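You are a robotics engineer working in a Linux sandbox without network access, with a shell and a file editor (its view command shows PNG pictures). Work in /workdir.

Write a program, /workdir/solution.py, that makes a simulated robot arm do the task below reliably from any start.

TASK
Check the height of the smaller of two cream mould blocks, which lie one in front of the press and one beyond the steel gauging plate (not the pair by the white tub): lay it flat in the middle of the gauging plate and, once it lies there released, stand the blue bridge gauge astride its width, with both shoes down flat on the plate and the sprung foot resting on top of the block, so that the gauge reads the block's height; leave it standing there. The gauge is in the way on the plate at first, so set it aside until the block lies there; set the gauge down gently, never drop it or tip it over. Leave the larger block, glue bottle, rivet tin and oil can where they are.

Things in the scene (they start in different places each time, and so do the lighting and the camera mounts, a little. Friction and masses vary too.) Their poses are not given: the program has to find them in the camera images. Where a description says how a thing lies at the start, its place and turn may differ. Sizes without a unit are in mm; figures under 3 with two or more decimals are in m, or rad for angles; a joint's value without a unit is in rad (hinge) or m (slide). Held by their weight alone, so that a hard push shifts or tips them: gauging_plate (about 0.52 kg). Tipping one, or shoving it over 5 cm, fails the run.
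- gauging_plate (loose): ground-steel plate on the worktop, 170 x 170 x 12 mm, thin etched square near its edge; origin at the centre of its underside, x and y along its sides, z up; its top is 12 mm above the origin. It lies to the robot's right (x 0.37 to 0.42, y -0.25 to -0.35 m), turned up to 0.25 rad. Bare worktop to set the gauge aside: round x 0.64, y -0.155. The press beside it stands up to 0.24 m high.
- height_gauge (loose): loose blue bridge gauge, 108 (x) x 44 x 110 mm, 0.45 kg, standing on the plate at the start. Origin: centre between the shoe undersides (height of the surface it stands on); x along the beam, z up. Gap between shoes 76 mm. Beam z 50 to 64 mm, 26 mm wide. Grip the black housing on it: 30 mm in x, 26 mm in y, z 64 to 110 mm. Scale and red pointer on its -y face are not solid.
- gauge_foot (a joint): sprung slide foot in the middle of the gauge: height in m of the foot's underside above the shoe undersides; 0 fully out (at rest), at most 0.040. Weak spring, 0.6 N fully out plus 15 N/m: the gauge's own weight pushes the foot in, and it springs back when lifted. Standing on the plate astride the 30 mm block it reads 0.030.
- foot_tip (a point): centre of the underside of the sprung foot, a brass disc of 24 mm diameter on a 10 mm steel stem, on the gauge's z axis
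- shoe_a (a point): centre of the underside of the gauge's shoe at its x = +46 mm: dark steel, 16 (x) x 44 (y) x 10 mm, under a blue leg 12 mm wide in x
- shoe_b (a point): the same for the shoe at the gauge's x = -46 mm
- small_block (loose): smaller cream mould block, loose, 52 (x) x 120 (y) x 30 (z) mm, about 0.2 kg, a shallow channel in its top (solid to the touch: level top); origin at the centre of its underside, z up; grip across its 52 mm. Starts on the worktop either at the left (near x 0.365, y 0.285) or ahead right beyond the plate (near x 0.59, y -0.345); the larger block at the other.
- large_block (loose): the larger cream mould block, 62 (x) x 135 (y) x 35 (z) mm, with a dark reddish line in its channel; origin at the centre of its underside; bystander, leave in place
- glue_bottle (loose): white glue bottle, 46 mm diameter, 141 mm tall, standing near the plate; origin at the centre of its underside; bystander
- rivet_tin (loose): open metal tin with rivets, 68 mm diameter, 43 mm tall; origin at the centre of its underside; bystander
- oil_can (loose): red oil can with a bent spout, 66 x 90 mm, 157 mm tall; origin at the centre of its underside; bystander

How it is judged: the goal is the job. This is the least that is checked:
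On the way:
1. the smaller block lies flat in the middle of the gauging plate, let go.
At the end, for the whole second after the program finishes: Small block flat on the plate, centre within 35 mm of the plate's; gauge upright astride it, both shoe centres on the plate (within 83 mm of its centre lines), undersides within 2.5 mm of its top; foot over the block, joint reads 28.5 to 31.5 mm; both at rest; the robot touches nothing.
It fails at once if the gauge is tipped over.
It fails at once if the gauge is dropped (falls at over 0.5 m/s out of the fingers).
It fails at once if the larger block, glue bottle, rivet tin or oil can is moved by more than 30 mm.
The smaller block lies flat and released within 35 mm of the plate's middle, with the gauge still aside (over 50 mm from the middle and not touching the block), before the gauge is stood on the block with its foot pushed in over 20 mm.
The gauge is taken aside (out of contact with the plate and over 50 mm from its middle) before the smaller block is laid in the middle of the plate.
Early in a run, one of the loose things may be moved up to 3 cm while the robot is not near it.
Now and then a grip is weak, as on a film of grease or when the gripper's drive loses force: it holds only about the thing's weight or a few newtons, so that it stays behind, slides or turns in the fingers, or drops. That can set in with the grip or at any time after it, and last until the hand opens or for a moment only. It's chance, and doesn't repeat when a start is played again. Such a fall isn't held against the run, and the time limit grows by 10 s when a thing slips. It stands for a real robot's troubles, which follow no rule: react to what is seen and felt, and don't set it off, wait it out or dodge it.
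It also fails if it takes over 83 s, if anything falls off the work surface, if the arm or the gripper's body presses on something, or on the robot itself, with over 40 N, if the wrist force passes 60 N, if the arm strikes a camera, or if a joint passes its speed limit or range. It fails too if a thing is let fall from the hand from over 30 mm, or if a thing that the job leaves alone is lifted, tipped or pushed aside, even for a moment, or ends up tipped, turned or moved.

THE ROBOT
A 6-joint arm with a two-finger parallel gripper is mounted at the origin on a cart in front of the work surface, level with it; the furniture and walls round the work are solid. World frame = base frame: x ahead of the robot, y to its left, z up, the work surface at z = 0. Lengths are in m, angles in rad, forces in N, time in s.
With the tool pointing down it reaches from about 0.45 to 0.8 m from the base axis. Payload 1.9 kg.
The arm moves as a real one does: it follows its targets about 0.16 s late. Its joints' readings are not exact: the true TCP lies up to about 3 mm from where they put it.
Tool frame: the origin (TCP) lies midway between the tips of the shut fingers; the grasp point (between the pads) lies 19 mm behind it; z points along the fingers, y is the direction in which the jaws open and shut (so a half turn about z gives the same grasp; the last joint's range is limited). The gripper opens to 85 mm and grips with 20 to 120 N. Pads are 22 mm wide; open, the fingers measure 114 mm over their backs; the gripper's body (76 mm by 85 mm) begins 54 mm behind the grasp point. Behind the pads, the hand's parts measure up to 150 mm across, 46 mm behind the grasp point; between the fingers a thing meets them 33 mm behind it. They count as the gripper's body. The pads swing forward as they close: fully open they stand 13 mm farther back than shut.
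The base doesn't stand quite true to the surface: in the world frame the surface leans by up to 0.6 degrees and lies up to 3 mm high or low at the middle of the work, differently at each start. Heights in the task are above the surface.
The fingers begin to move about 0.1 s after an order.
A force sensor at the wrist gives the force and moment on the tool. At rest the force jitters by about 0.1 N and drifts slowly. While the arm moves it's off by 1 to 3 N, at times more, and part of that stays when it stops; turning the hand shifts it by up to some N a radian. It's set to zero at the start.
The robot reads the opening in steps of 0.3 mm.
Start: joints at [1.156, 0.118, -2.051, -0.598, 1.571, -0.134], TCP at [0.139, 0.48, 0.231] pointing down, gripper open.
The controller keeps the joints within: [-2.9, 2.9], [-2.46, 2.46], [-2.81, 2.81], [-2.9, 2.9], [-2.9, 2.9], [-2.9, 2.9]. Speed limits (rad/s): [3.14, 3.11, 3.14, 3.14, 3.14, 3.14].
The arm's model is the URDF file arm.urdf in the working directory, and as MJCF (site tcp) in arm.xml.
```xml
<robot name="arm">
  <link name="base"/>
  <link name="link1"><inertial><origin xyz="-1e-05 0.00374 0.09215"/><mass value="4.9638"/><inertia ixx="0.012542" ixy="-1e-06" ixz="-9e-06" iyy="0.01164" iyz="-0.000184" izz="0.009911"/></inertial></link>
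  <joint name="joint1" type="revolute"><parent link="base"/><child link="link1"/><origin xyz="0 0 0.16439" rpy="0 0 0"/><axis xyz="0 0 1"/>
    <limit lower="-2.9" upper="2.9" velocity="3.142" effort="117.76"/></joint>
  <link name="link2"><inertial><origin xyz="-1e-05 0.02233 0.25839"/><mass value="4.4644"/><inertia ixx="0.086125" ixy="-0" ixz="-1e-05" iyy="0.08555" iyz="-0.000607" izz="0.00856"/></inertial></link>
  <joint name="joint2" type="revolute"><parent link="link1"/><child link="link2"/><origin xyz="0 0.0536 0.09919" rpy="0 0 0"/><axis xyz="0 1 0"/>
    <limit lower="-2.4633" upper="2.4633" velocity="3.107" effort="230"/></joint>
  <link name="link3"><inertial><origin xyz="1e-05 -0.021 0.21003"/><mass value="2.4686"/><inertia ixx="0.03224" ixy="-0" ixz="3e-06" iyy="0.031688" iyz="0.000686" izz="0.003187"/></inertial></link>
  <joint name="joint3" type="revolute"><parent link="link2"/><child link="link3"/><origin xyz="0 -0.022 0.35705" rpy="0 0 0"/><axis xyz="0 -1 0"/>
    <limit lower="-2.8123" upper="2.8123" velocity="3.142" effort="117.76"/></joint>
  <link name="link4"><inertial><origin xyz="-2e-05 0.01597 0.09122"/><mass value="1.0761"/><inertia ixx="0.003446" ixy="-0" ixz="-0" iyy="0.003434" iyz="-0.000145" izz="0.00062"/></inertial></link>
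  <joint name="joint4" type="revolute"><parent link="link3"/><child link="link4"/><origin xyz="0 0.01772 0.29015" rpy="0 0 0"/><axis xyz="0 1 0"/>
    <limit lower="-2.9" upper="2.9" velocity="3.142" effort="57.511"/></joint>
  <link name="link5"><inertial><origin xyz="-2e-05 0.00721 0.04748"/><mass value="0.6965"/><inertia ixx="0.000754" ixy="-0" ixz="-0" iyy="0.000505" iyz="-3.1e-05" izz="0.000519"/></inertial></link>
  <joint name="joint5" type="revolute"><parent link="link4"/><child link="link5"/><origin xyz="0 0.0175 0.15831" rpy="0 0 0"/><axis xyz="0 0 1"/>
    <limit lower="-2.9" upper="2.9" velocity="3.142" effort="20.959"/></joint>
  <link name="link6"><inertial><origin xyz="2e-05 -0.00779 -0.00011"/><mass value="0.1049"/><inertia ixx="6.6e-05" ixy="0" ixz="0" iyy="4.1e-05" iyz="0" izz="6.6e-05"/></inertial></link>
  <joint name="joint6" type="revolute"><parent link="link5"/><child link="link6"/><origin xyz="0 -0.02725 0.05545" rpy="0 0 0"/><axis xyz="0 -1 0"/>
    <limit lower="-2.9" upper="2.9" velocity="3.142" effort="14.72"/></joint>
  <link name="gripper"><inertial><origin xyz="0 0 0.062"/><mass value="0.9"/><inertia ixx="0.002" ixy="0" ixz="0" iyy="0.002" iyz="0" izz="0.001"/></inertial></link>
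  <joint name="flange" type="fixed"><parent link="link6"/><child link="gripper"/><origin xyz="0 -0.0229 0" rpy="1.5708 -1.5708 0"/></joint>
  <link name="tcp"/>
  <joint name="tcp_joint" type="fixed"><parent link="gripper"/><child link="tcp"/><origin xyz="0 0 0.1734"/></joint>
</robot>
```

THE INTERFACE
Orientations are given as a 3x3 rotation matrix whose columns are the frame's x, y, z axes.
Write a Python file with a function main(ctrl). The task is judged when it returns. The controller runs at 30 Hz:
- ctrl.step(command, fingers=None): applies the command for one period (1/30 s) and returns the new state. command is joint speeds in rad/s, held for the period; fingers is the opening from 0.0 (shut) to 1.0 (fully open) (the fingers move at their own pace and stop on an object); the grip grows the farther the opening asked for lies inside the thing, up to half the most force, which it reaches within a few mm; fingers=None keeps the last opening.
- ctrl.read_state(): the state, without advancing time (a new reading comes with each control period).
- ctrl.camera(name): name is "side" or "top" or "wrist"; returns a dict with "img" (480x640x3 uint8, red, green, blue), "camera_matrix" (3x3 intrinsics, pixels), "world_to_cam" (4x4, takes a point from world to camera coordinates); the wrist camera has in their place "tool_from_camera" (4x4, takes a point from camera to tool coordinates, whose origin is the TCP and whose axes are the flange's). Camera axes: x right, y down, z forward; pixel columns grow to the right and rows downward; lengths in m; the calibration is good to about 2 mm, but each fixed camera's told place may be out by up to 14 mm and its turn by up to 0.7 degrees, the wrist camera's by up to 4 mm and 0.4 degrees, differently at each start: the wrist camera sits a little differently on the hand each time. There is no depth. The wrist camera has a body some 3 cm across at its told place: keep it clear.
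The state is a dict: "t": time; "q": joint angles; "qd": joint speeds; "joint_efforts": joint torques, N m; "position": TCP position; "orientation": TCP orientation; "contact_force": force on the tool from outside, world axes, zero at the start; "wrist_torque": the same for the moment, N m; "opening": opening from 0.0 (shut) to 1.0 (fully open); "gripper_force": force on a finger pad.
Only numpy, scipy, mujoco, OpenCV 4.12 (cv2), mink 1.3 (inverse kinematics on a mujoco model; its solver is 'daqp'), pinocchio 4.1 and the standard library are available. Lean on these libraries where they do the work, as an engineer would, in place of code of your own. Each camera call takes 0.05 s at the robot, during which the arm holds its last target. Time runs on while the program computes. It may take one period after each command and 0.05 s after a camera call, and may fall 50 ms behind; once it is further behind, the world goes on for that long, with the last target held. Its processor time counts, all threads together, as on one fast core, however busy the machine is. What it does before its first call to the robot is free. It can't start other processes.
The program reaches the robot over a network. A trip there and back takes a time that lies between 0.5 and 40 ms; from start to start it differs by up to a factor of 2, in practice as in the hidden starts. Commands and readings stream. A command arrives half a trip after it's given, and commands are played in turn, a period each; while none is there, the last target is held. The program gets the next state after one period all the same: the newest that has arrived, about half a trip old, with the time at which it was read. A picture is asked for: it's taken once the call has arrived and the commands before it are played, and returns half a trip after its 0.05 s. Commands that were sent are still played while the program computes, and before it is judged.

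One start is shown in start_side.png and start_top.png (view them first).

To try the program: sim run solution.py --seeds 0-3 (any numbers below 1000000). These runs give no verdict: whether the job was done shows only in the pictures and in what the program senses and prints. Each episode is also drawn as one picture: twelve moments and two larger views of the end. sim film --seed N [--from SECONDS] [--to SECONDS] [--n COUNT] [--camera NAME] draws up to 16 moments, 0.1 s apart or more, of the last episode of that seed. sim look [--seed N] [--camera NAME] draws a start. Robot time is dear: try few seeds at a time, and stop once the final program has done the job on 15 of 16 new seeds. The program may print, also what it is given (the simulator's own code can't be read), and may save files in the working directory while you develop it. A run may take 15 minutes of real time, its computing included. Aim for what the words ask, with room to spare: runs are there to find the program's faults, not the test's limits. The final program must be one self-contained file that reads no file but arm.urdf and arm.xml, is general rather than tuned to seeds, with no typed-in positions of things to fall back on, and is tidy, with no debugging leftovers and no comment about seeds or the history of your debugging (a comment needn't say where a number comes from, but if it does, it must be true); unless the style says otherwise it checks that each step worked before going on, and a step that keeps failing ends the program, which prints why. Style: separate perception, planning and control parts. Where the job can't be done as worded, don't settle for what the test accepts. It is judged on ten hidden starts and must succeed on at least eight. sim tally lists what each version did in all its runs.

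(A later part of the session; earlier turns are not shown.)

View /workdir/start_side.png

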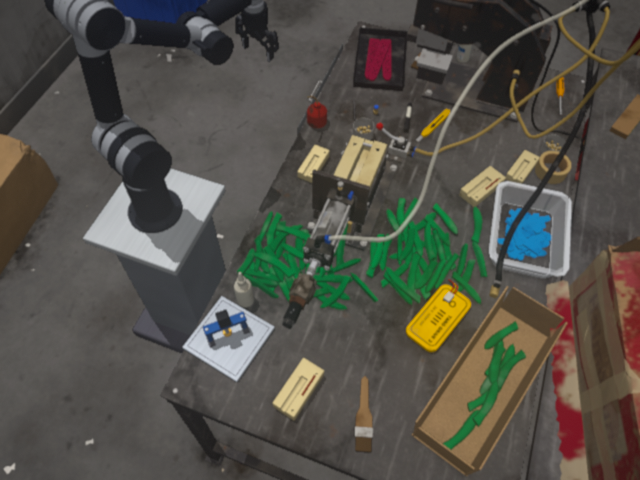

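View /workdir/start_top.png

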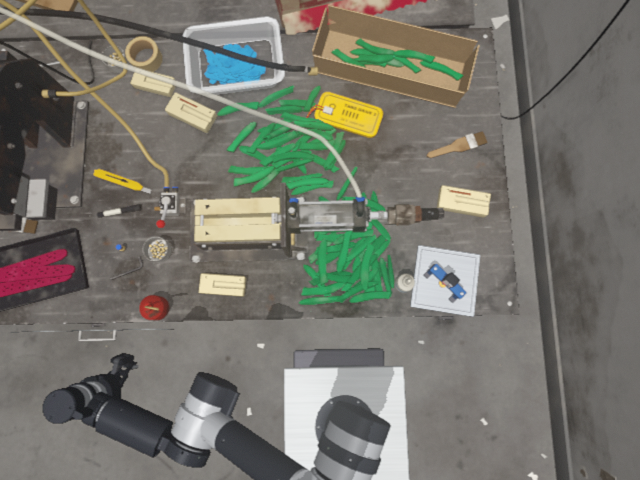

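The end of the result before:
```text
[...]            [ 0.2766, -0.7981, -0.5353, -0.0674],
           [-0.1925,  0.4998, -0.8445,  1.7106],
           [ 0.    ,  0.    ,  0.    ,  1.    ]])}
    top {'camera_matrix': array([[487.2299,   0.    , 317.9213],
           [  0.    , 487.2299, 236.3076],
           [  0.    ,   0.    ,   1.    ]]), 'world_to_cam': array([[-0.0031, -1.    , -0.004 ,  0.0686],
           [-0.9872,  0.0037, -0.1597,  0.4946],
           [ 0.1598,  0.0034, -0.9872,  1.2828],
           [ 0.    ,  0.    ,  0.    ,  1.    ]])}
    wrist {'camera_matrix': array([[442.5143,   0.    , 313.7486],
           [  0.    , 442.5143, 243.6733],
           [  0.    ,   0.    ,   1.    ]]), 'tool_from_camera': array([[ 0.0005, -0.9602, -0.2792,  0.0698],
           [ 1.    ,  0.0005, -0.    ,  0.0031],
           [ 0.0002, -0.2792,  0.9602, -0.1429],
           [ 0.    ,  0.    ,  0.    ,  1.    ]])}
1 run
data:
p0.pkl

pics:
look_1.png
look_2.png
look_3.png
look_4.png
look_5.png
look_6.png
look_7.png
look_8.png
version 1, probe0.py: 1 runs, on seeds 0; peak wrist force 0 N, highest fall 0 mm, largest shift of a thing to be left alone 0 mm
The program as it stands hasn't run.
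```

```bash
cd /workdir; python -c "
import cv2,numpy as np,pickle
s,d=pickle.load(open('data/p0.pkl','rb'))
a=cv2.resize(d['side']['img'][120:440,160:460,::-1],None,fx=3,fy=3,interpolation=cv2.INTER_CUBIC)
b=cv2.resize(d['top']['img'][40:360,200:530,::-1],None,fx=3,fy=3,interpolation=cv2.INTER_CUBIC)
cv2.imwrite('m.png',np.hstack([a,b]))
a=cv2.resize(d['side']['img'][0:160,20:320,::-1],None,fx=4,fy=4,interpolation=cv2.INTER_CUBIC)
b=cv2.resize(d['top']['img'][320:480,20:320,::-1],None,fx=4,fy=4,interpolation=cv2.INTER_CUBIC)
cv2.imwrite('m2.png',np.vstack([a,b]))
"
```

View /workdir/m.png

View /workdir/m2.png

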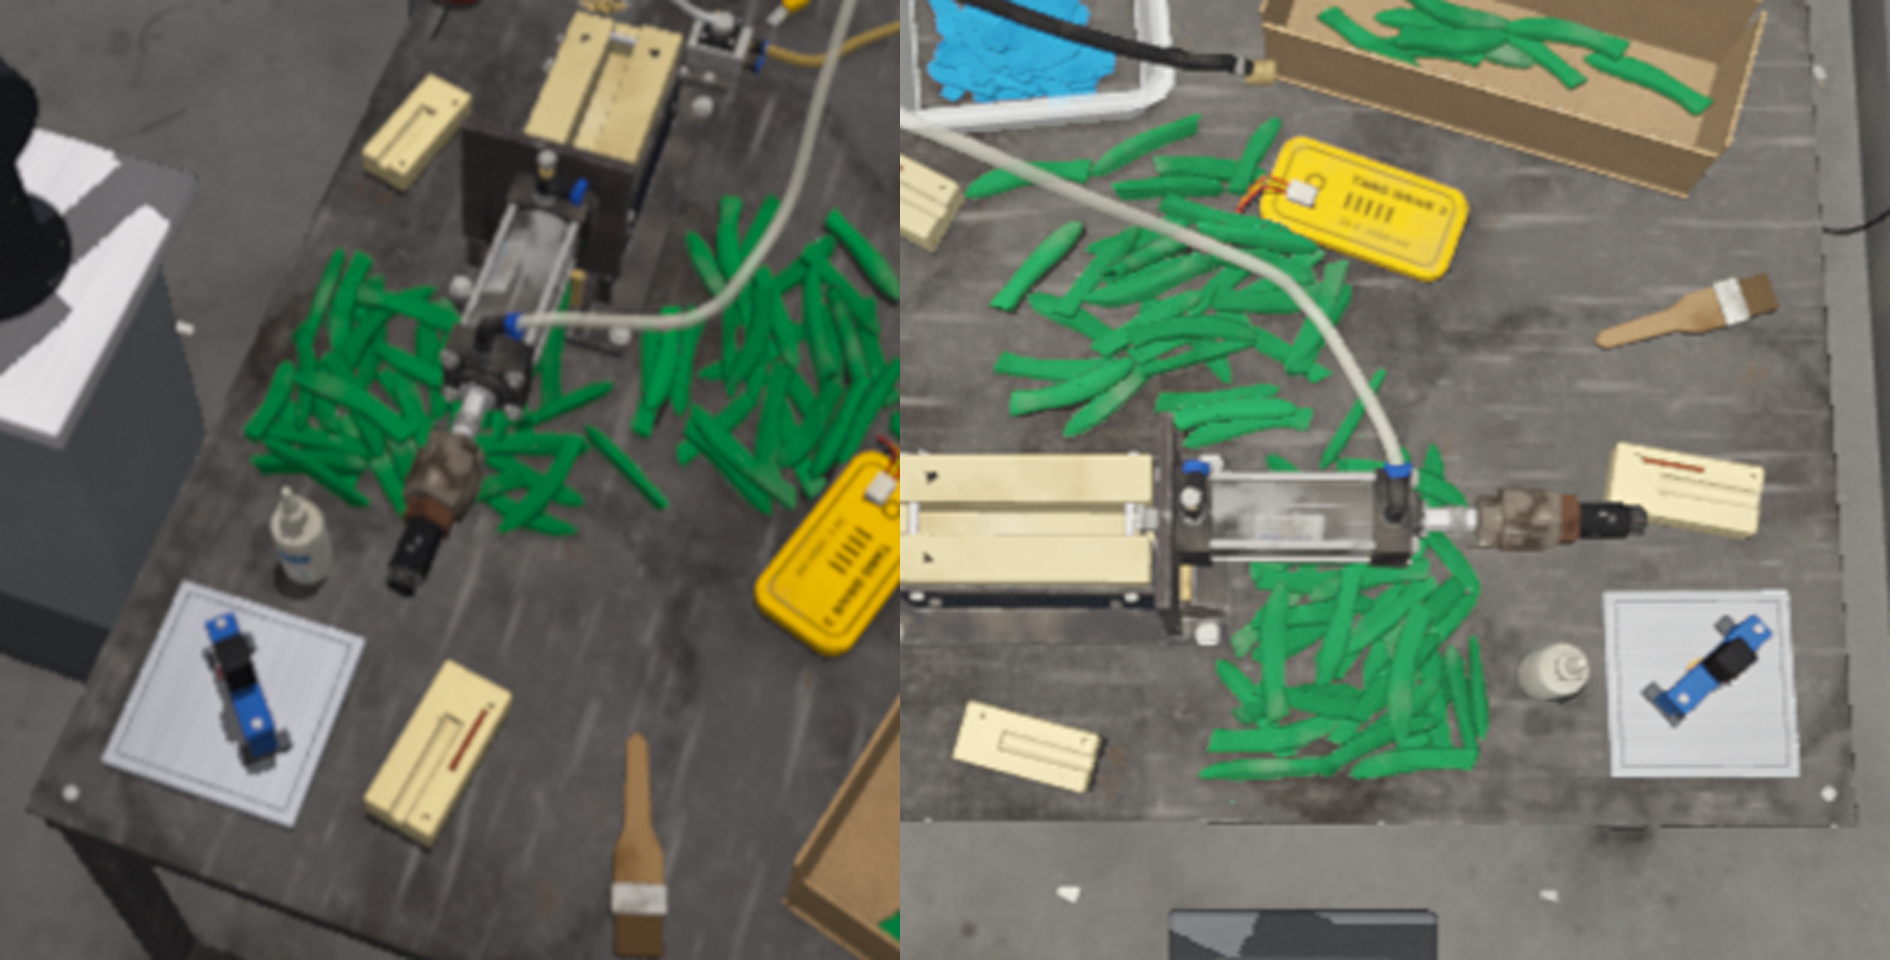

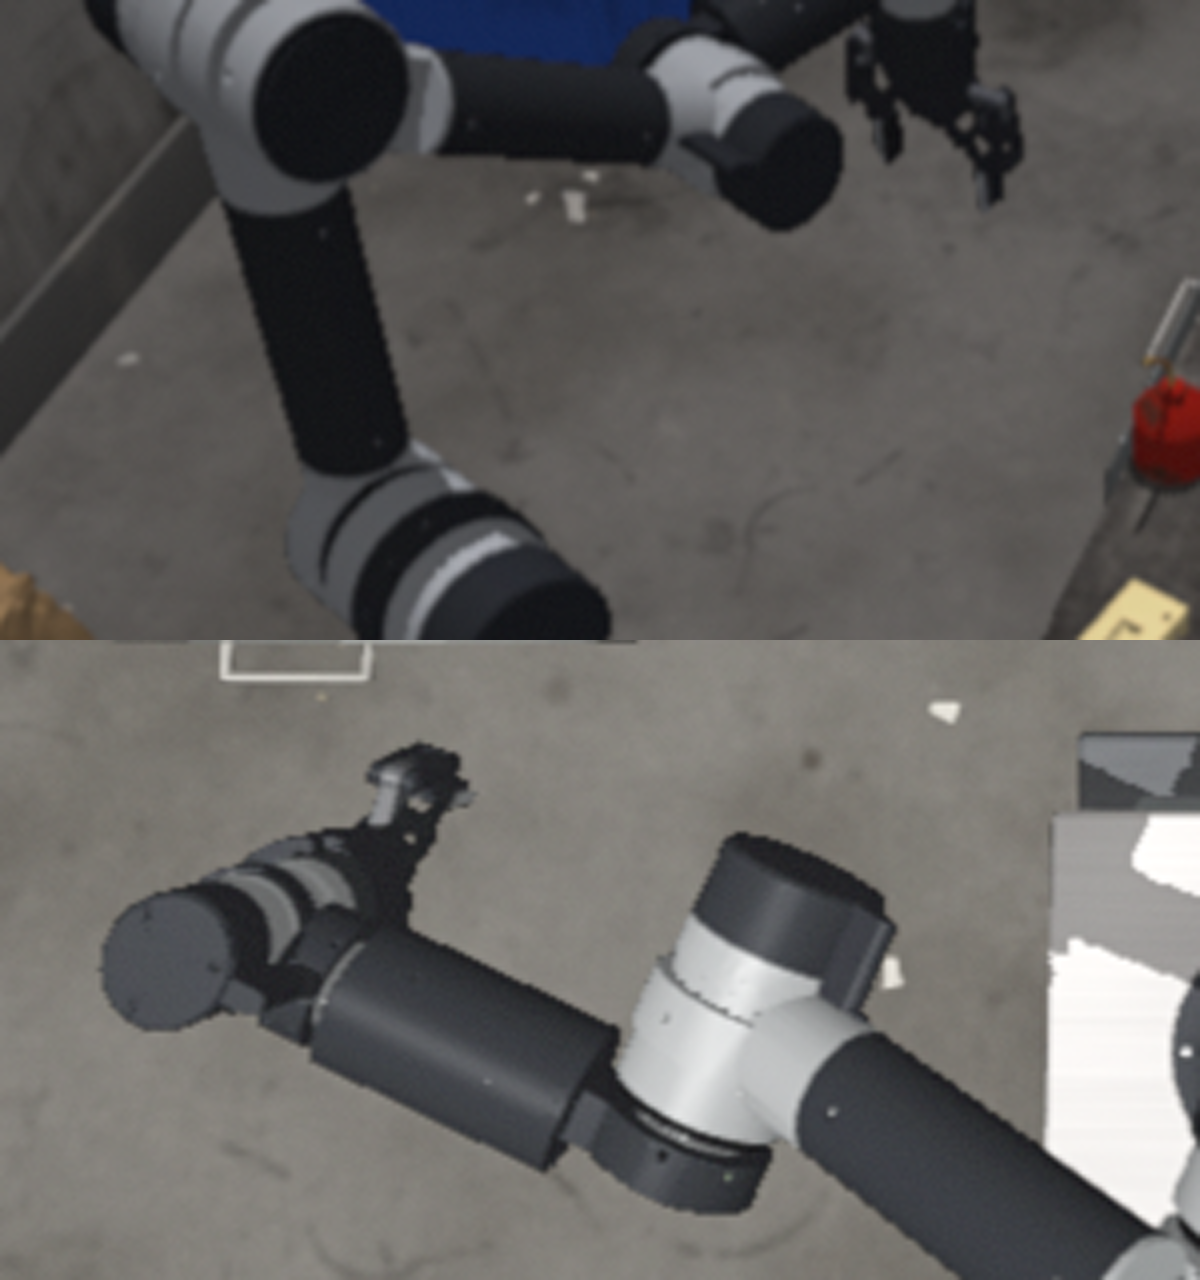

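```bash
cd /workdir; cat > tri.py <<'E'
import cv2,numpy as np,pickle,mujoco
np.set_printoptions(precision=3,suppress=True)
s,d=pickle.load(open('data/p0.pkl','rb'))
P={n:d[n]['camera_matrix']@d[n]['world_to_cam'][:3] for n in('side','top')}
def tri(a,b):
    a=np.array([a[0]/3+160,a[1]/3+120.]);b=np.array([(b[0]-900)/3+200,b[1]/3+40.])
    X=cv2.triangulatePoints(P['side'],P['top'],a,b)[:,0];X/=X[3]
    u=P['side']@X
    return X[:3],u[:2]/u[2]-a
for n,a,b in [('rodtip',(402,585),(1645,518)),('brown end',(425,520),(1578,518)),('nut',(462,440),(1478,518)),('blue fit',(514,324),(1399,470)),('blue2',(579,189),(1195,467)),('knob',(547,158),(1191,497)),('endplate near',(462,128),(1165,632)),('endplate far',(640,168),(1167,418)),('mould near',(526,130),(1150,582)),('mould far',(636,160),(1150,455)),('hose',(715,310),(1280,275)),('bottle tip',(286,491),(1578,665)),('plate',(184,581),(1612,775)),('plate',(365,638),(1604,593)),('plate',(291,826),(1787,591)),('brush',(637,735),(1597,343)),('tag',(825,655),(1445,278)),('green',(665,505),(1382,370)),('green',(575,530),(1435,450)),('corner',(28,808),(1857,826))]:
    print(n,*tri(a,b))
m=mujoco.MjModel.from_xml_path('arm.xml');D=mujoco.MjData(m);D.qpos[:]=s['q'];mujoco.mj_forward(m,D);print(D.xpos,D.site_xpos)
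for p in D.xpos: u=P['top']@np.r_[p,1];print((u[:2]/u[2]-[20,320])*4+[0,640],'mm/px',u[2]/487/4*1000)
E
python tri.py
```

```text
rodtip [ 0.528 -0.256  0.172] [ 0.95  -0.191]
brown end [ 0.527 -0.2    0.177] [ 1.065 -0.23 ]
nut [ 0.529 -0.12   0.17 ] [ 1.007 -0.24 ]
blue fit [ 0.549 -0.048  0.249] [ 1.408 -0.387]
blue2 [0.555 0.109 0.231] [ 1.73  -0.562]
knob [0.525 0.11  0.258] [ 1.67  -0.525]
endplate near [0.434 0.136 0.228] [-0.868  0.22 ]
endplate far [0.596 0.133 0.245] [ 0.169 -0.057]
mould near [0.481 0.153 0.223] [-2.948  0.765]
mould far [0.581 0.153 0.223] [-2.468  0.769]
hose [0.701 0.034 0.233] [ 5.23 -2.06]
bottle tip [ 0.408 -0.201  0.153] [ 1.359 -0.227]
plate [ 0.323 -0.255  0.028] [ 1.313 -0.16 ]
plate [ 0.488 -0.253  0.031] [ 0.96  -0.176]
plate [ 0.49  -0.42   0.029] [ 0.964 -0.14 ]
brush [ 0.727 -0.257  0.027] [ 0.823 -0.225]
tag [ 0.845 -0.115 -0.051] [-5.617  1.762]
green [ 0.693 -0.056  0.043] [ 1.606 -0.505]
green [ 0.624 -0.102  0.034] [ 0.458 -0.123]
corner [ 0.28  -0.475  0.014] [ 0.492 -0.026]
[[ 0.     0.     0.   ]
 [ 0.     0.     0.164]
 [-0.049  0.022  0.264]
 [-0.012  0.051  0.618]
 [ 0.068  0.278  0.455]
 [ 0.116  0.43   0.454]
 [ 0.139  0.48   0.427]
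 [ 0.139  0.48   0.404]] [[0.138 0.48  0.231]]
[1295.863 1056.681] mm/px 0.6585077162996475
[1309.811 1119.836] mm/px 0.5752029444205623
[1280.159 1267.384] mm/px 0.5209535670292801
[1234.888 1490.091] mm/px 0.3443761184839749
[ 705.073 1124.2  ] mm/px 0.43424218499516276
[ 362.865 1009.926] mm/px 0.4385280925856651
[280.024 946.941] mm/px 0.45429275358316723
[302.981 938.838] mm/px 0.4658963563936372
```

```bash
cd /workdir; cat > probe1.py <<'E'
import numpy as np, pickle, mujoco, mink, time
m=mujoco.MjModel.from_xml_path('arm.xml'); cfg=mink.Configuration(m)
task=mink.FrameTask('tcp','site',1.0,0.3)
def down(a):
    c,s=np.cos(a),np.sin(a); return np.array([[c,s,0],[s,-c,0],[0,0,-1.]])
def ik(p,q):
    cfg.update(q); task.set_target(mink.SE3.from_rotation_and_translation(mink.SO3.from_matrix(down(p[3])),p[:3]))
    for _ in range(2): cfg.integrate_inplace(mink.solve_ik(cfg,[task],1.0,'daqp',damping=1e-8),1.0)
    return cfg.q.copy()
def main(ctrl):
    s=ctrl.read_state(); q=s['q'].copy(); R=s['orientation']
    p=np.r_[s['position'],np.arctan2(R[1,0],R[0,0])]
    out={n:ctrl.camera(n) for n in('top','side')}; out['w']=[];out['log']=[]
    for w,T,look in [((.35,.285,.25,.6),1.3,1),((.35,.285,.17,1.57),1.2,1),((.35,.285,.30,.6),1.2,0),((.44,0,.32,0),1.2,1),((.42,-.3,.26,0),1.3,1),((.40,-.32,.22,-1.57),1.4,1),((.59,-.36,.24,-1.57),1.2,1),((.66,-.17,.26,0),1.4,1)]:
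        w=np.array(w);n=int(T*30)
        for i in range(1,n+1):
            u=i/n;u=u*u*(3-2*u); qn=ik(p+(w-p)*u,q); s=ctrl.step((qn-q)*30); q=qn; out['log'].append((q,s))
        p=w
        if look:
            for i in range(15): s=ctrl.step(np.zeros(6)); out['log'].append((q,s))
            c=ctrl.camera('wrist'); s=ctrl.read_state(); out['w'].append((s,c)); print(round(s['t'],2),np.round((s['position']-w[:3])*1000,1),s['contact_force'].round(1))
    pickle.dump(out,open('data/s_%d.pkl'%(out['top']['camera_matrix'][0,2]*1000),'wb'))
E
sim run probe1.py --seeds 4-5; ls data
```

```text
seed 4: ran (15.54 s)
  peaks (forces smoothed over 0.04 s; joint_speed as a share of its limit): {'wrist_N': 0.99, 'joint_speed': 0.51}
  printed:
    1.98 [-0.1  0.4  0.5] [-0.1  1.4 -0. ]
    3.73 [0.4 0.3 0.8] [ 1.  -0.2  0.2]
    6.7 [0.  0.5 0.6] [0.3 2.1 0.2]
    8.56 [0.3 0.4 0.6] [ 0.3  2.6 -0.2]
    10.53 [ 0.4 -0.4  0.9] [2.7 2.5 0.1]
    12.28 [-0.1 -0.3  0.7] [ 3.   2.9 -0.1]
    14.24 [ 0.1 -0.2 -0.1] [0.4 2.3 0.1]
seed 5: ran (15.53 s)
  peaks (forces smoothed over 0.04 s; joint_speed as a share of its limit): {'wrist_N': 0.98, 'joint_speed': 0.51}
  printed:
    1.97 [-0.1  0.4  0.5] [ 1.1 -0.2  0.1]
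    3.73 [0.4 0.3 0.8] [-0.1 -0.4 -0.1]
    6.68 [0.  0.5 0.6] [ 2.1 -0.6  0. ]
    8.55 [0.3 0.4 0.6] [ 2.2 -0.5 -0.1]
    10.51 [ 0.4 -0.4  0.9] [ 1.5 -2.6  0. ]
    12.27 [-0.1 -0.3  0.7] [ 1.8 -2.7  0.2]
    14.23 [ 0.1 -0.2 -0.1] [ 2.  -0.8  0.3]
seed 4 drawn, picture: /workdir/pics/film_3_4.png
seed 5 drawn, picture: /workdir/pics/film_3_5.png
2 run
p0.pkl
s_317921.pkl
```

```bash
cd /workdir; python -c "
import cv2,numpy as np,pickle
o=pickle.load(open('data/s_317921.pkl','rb'))
im=[c['img'][...,::-1] for s,c in o['w']]+[o['top']['img'][...,::-1],o['side']['img'][...,::-1]]
print(o['w'][0][1]['tool_from_camera'],o['w'][0][1]['camera_matrix'])
cv2.imwrite('m.png',np.vstack([np.hstack(im[i:i+3]) for i in (0,3,6)]))
np.set_printoptions(precision=4,suppress=True,linewidth=150)
for q,s in o['log'][30:60]: print(round(s['t'],3),s['q']-q,s['contact_force'])
"
```

View /workdir/m.png

```text
[[ 4.93786776e-04 -9.60228561e-01 -2.79214731e-01  6.97513729e-02]
 [ 9.99999864e-01  5.21545314e-04 -2.51276062e-05  3.12034574e-03]
 [ 1.69751380e-04 -2.79214681e-01  9.60228688e-01 -1.42932496e-01]
 [ 0.00000000e+00  0.00000000e+00  0.00000000e+00  1.00000000e+00]] [[442.5142795    0.         313.74859379]
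 [  0.         442.5142795  243.6732635 ]
 [  0.           0.           1.        ]]
1.142 [ 0.0939  0.0025 -0.0081 -0.0162  0.     -0.0078] [-0.2674  2.141   0.773 ]
1.175 [ 0.088   0.0001 -0.0107 -0.0154 -0.     -0.0076] [-0.3582  2.587   0.2666]
1.208 [ 0.0814 -0.0018 -0.0132 -0.0145 -0.     -0.0074] [-0.3839  0.1904 -0.2097]
1.242 [ 0.0743 -0.0032 -0.0153 -0.0135 -0.     -0.0072] [1.2337 0.1549 0.2663]
1.275 [ 0.0666 -0.0042 -0.0163 -0.0124 -0.     -0.0068] [ 0.3262  1.1438 -0.5231]
1.308 [ 0.0583 -0.0052 -0.0163 -0.0113 -0.     -0.0062] [ 0.3777  2.149  -1.1474]
1.342 [ 0.0496 -0.0059 -0.0154 -0.0103 -0.     -0.0056] [1.9971 0.542  0.1283]
1.375 [ 0.0402 -0.0064 -0.0139 -0.0093 -0.     -0.0048] [ 2.0992  1.3548 -1.1634]
1.408 [ 0.0304 -0.0065 -0.0119 -0.0083 -0.     -0.0039] [ 1.701   0.3984 -0.8578]
1.442 [ 0.0213 -0.0065 -0.0099 -0.0071 -0.     -0.003 ] [ 2.3127  0.994  -1.0075]
1.475 [ 0.0142 -0.0065 -0.0079 -0.0058 -0.     -0.0022] [ 0.6385  0.762  -2.0591]
1.508 [ 0.0091 -0.0062 -0.0062 -0.0047 -0.     -0.0016] [ 0.635   0.6218 -1.2786]
1.542 [ 0.0058 -0.0056 -0.0048 -0.0038 -0.     -0.0011] [ 0.2201  0.414  -0.5358]
1.575 [ 0.0037 -0.0049 -0.0037 -0.0032 -0.     -0.0009] [-0.0058  0.7249  0.1164]
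1.608 [ 0.0025 -0.0043 -0.0029 -0.0026  0.     -0.0007] [-0.2088  0.7472  0.1034]
1.642 [ 0.0018 -0.0036 -0.0023 -0.0022  0.     -0.0005] [-0.1545  0.9831 -0.004 ]
1.675 [ 0.0015 -0.003  -0.0019 -0.0018  0.     -0.0004] [-0.0329  1.3214 -0.1031]
1.708 [ 0.0014 -0.0026 -0.0015 -0.0016  0.     -0.0003] [-0.1164  1.1645 -0.3586]
1.742 [ 0.0013 -0.0022 -0.0012 -0.0013  0.     -0.0003] [-0.0274  1.188  -0.414 ]
1.775 [ 0.0013 -0.0018 -0.001  -0.0012  0.     -0.0002] [ 0.0297  1.1309 -0.1939]
1.808 [ 0.0012 -0.0016 -0.0007 -0.001   0.     -0.0002] [ 0.0769  1.2497 -0.1988]
1.842 [ 0.0012 -0.0014 -0.0005 -0.0009  0.     -0.0001] [ 0.0608  1.275  -0.1174]
1.875 [ 0.0011 -0.0012 -0.0004 -0.0008  0.     -0.0001] [ 0.0392  1.2727 -0.3303]
1.908 [ 0.001  -0.0011 -0.0002 -0.0007  0.     -0.0001] [-0.0696  1.2459 -0.316 ]
2.008 [ 0.0007 -0.0011  0.0005  0.0002  0.      0.0021] [-0.1594  1.3141 -0.0101]
2.042 [ 0.0006 -0.002   0.0019  0.0024  0.      0.0086] [-0.0887  1.1865 -0.0742]
2.075 [ 0.0005 -0.0034  0.004   0.006   0.      0.019 ] [-0.0356  1.3267  0.1095]
2.108 [ 0.0004 -0.0052  0.0068  0.0108  0.      0.0332] [-0.3316  1.3136  0.1633]
2.142 [ 0.0003 -0.0073  0.0103  0.0168  0.      0.0492] [-0.5029  2.0869  0.1297]
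2.175 [ 0.0003 -0.0096  0.0144  0.024   0.      0.0633] [-0.401   1.3287  0.8309]
```

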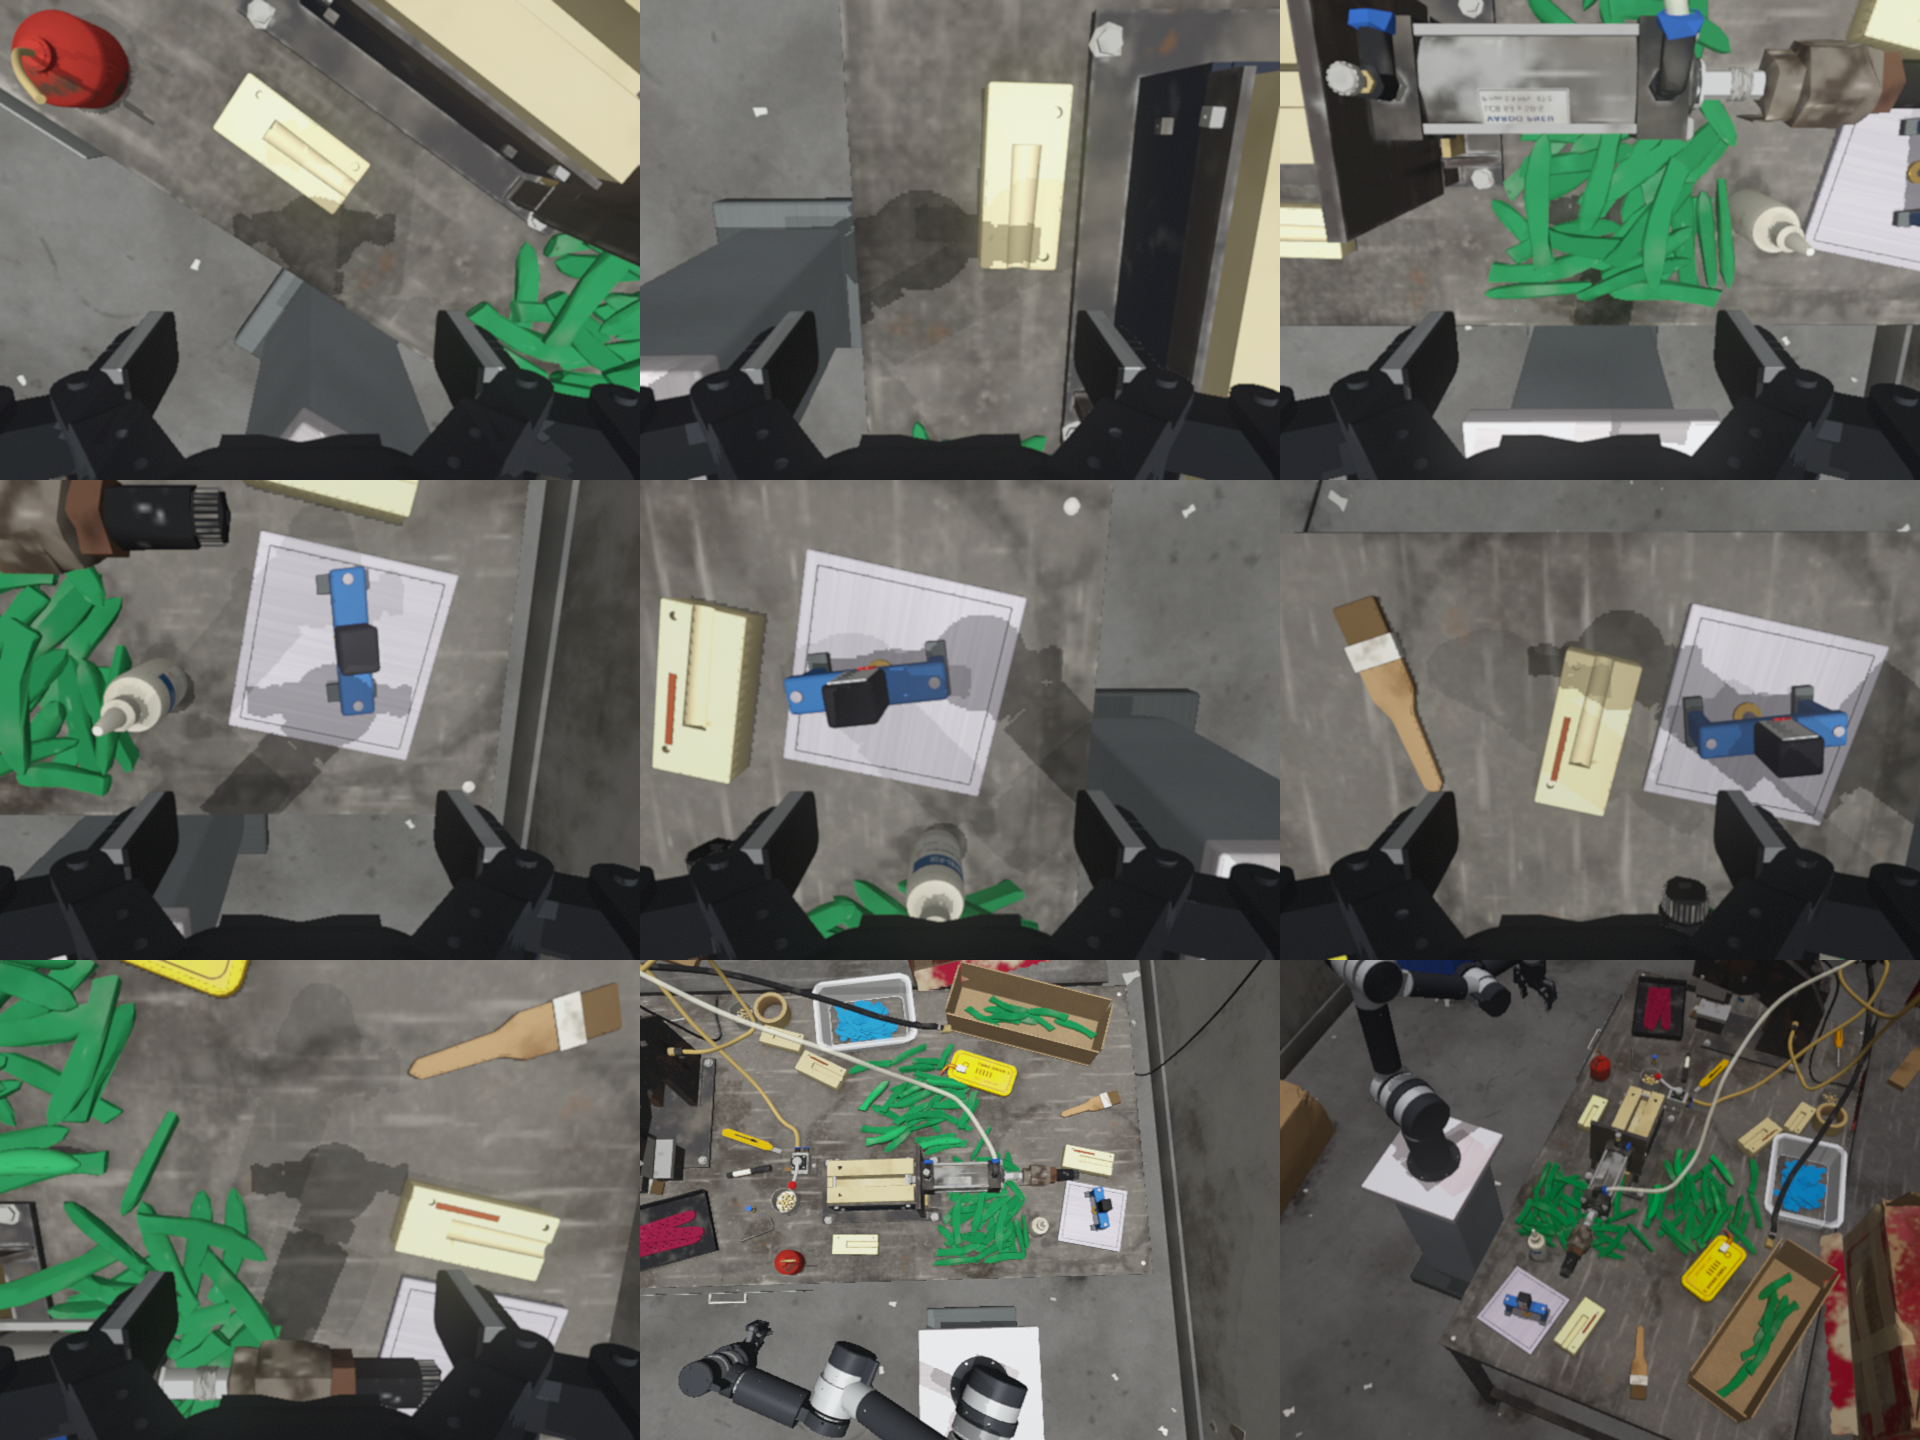

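```bash
cd /workdir; cat > tri2.py <<'E'
import cv2,numpy as np,pickle,itertools
np.set_printoptions(precision=4,suppress=True)
o=pickle.load(open('data/s_317921.pkl','rb'))
P=[]
for s,c in o['w']:
    T=np.eye(4);T[:3,:3]=s['orientation'];T[:3,3]=s['position']
    P.append(c['camera_matrix']@np.linalg.inv(T@c['tool_from_camera'])[:3])
def tri(*pts):
    A=[];L=[]
    for x,y in pts:
        i=int(x//640+3*(y//480));u,v=x%640,y%480;A+=[u*P[i][2]-P[i][0],v*P[i][2]-P[i][1]];L.append((i,u,v))
    X=np.linalg.svd(np.array(A))[2][-1];X/=X[3]
    return X[:3],[round(float(np.linalg.norm((P[i]@X)[:2]/(P[i]@X)[2]-[u,v])),1) for i,u,v in L]
for n,p in dict(bolt=[(262,14),(1107,38)],basec=[(238,20),(1093,10)],blk=[(249,73),(1073,85)],blk2=[(214,128),(988,83)],nut=[(510,151),(1164,126)],tip=[(98,731),(1810,251)],rod=[(228,516),(1685,884)],pl=[(457,576),(808,550),(1692,603)],pl2=[(406,759),(1026,598),(1888,647)],scr=[(348,578),(796,696),(1711,744)],scr2=[(357,706),(934,682),(1839,731)],green=[(1715,105),(150,1215)]).items(): print(n,*tri(*p))
B=[((.43,.085,0),(.62,.40,.012)),((.468,.13,0),(.59,.37,.205)),((.44,.122,0),(.61,.14,.22)),((.488,-.065,.115),(.568,.125,.195)),((.51,-.06,.19),(.57,.12,.24)),((.497,-.2,.125),(.559,-.06,.187)),((.512,-.256,.14),(.544,-.2,.172))]
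ims=[]
for i in (0,1,2,3,5,6):
    im=o['w'][i][1]['img'][...,::-1].copy()
    for lo,hi in B:
        C=np.array(list(itertools.product(*zip(lo,hi))));U=np.c_[C,np.ones(8)]@P[i].T;ok=U[:,2]>.02;U=(U[:,:2]/U[:,2:]).astype(int)
        for a in range(8):
            for b in(1,2,4):
                if not a&b and ok[a] and ok[a|b]: cv2.line(im,tuple(map(int,U[a])),tuple(map(int,U[a|b])),(255,0,255),1)
    ims.append(im)
cv2.imwrite('m.png',np.vstack([np.hstack(ims[:3]),np.hstack(ims[3:])]))
im=[c['img'] for s,c in o['w']]
im=[im[i] for i in(0,3,4,5)]+[o['side']['img']]+[cv2.imread(f'pics/look_{i}.png')[...,::-1] for i in(2,3,6,7)]
def f(i):
    i=i.astype(float);r,g,b=i.transpose(2,0,1);v=i.max(2)+10
    return np.clip(np.dstack([(b-r)/v*2,(g-b)/v*3,(np.minimum(r,g)-b)/v*3])*255,0,255).astype(np.uint8)
cv2.imwrite('m2.png',np.vstack([np.hstack([f(x) for x in im[i:i+3]]) for i in (0,3,6)]))
for i,x,y in[(0,240,120),(0,150,60),(2,110,200),(3,300,190),(3,300,310),(1,140,210),(1,300,120),(1,300,220),(1,350,120),(1,355,170),(5,230,265),(5,430,140),(5,440,250),(7,200,290),(7,430,140),(7,425,295)]: print(i,x,y,im[i][y,x])
E
python tri2.py
```

View /workdir/m.png

View /workdir/m2.png

```text
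bolt [0.449  0.3998 0.0137] [2.1, 2.5]
basec [0.4335 0.4101 0.0327] [4.6, 5.6]
blk [0.4071 0.3684 0.1045] [1.0, 1.4]
blk2 [0.3684 0.3683 0.1133] [0.3, 0.4]
nut [0.3874 0.3267 0.3339] [321.4, 1915.6]
tip [ 0.4094 -0.1684  0.1397] [1.4, 1.1]
rod [ 0.5303 -0.2572  0.1468] [0.5, 0.5]
pl [ 0.5066 -0.4235  0.0094] [1.0, 1.4, 0.9]
pl2 [ 0.3428 -0.389   0.0135] [0.8, 1.0, 0.6]
scr [ 0.5016 -0.3264  0.0787] [0.4, 0.4, 0.2]
scr2 [ 0.41   -0.3358  0.0784] [0.6, 0.6, 0.5]
green [ 0.5719 -0.0709  0.0824] [79.3, 75.6]
0 240 120 [238 240 215]
0 150 60 [116 113 106]
2 110 200 [103  96  72]
3 300 190 [157 147 115]
3 300 310 [215 212 174]
1 140 210 [199 196 182]
1 300 120 [194 191 198]
1 300 220 [158 155 161]
1 350 120 [ 82 133 189]
1 355 170 [68 67 71]
5 230 265 [232 218 172]
5 430 140 [185 154 107]
5 440 250 [204 204 199]
7 200 290 [116 109 100]
7 430 140 [138 131 122]
7 425 295 [235 237 240]
```

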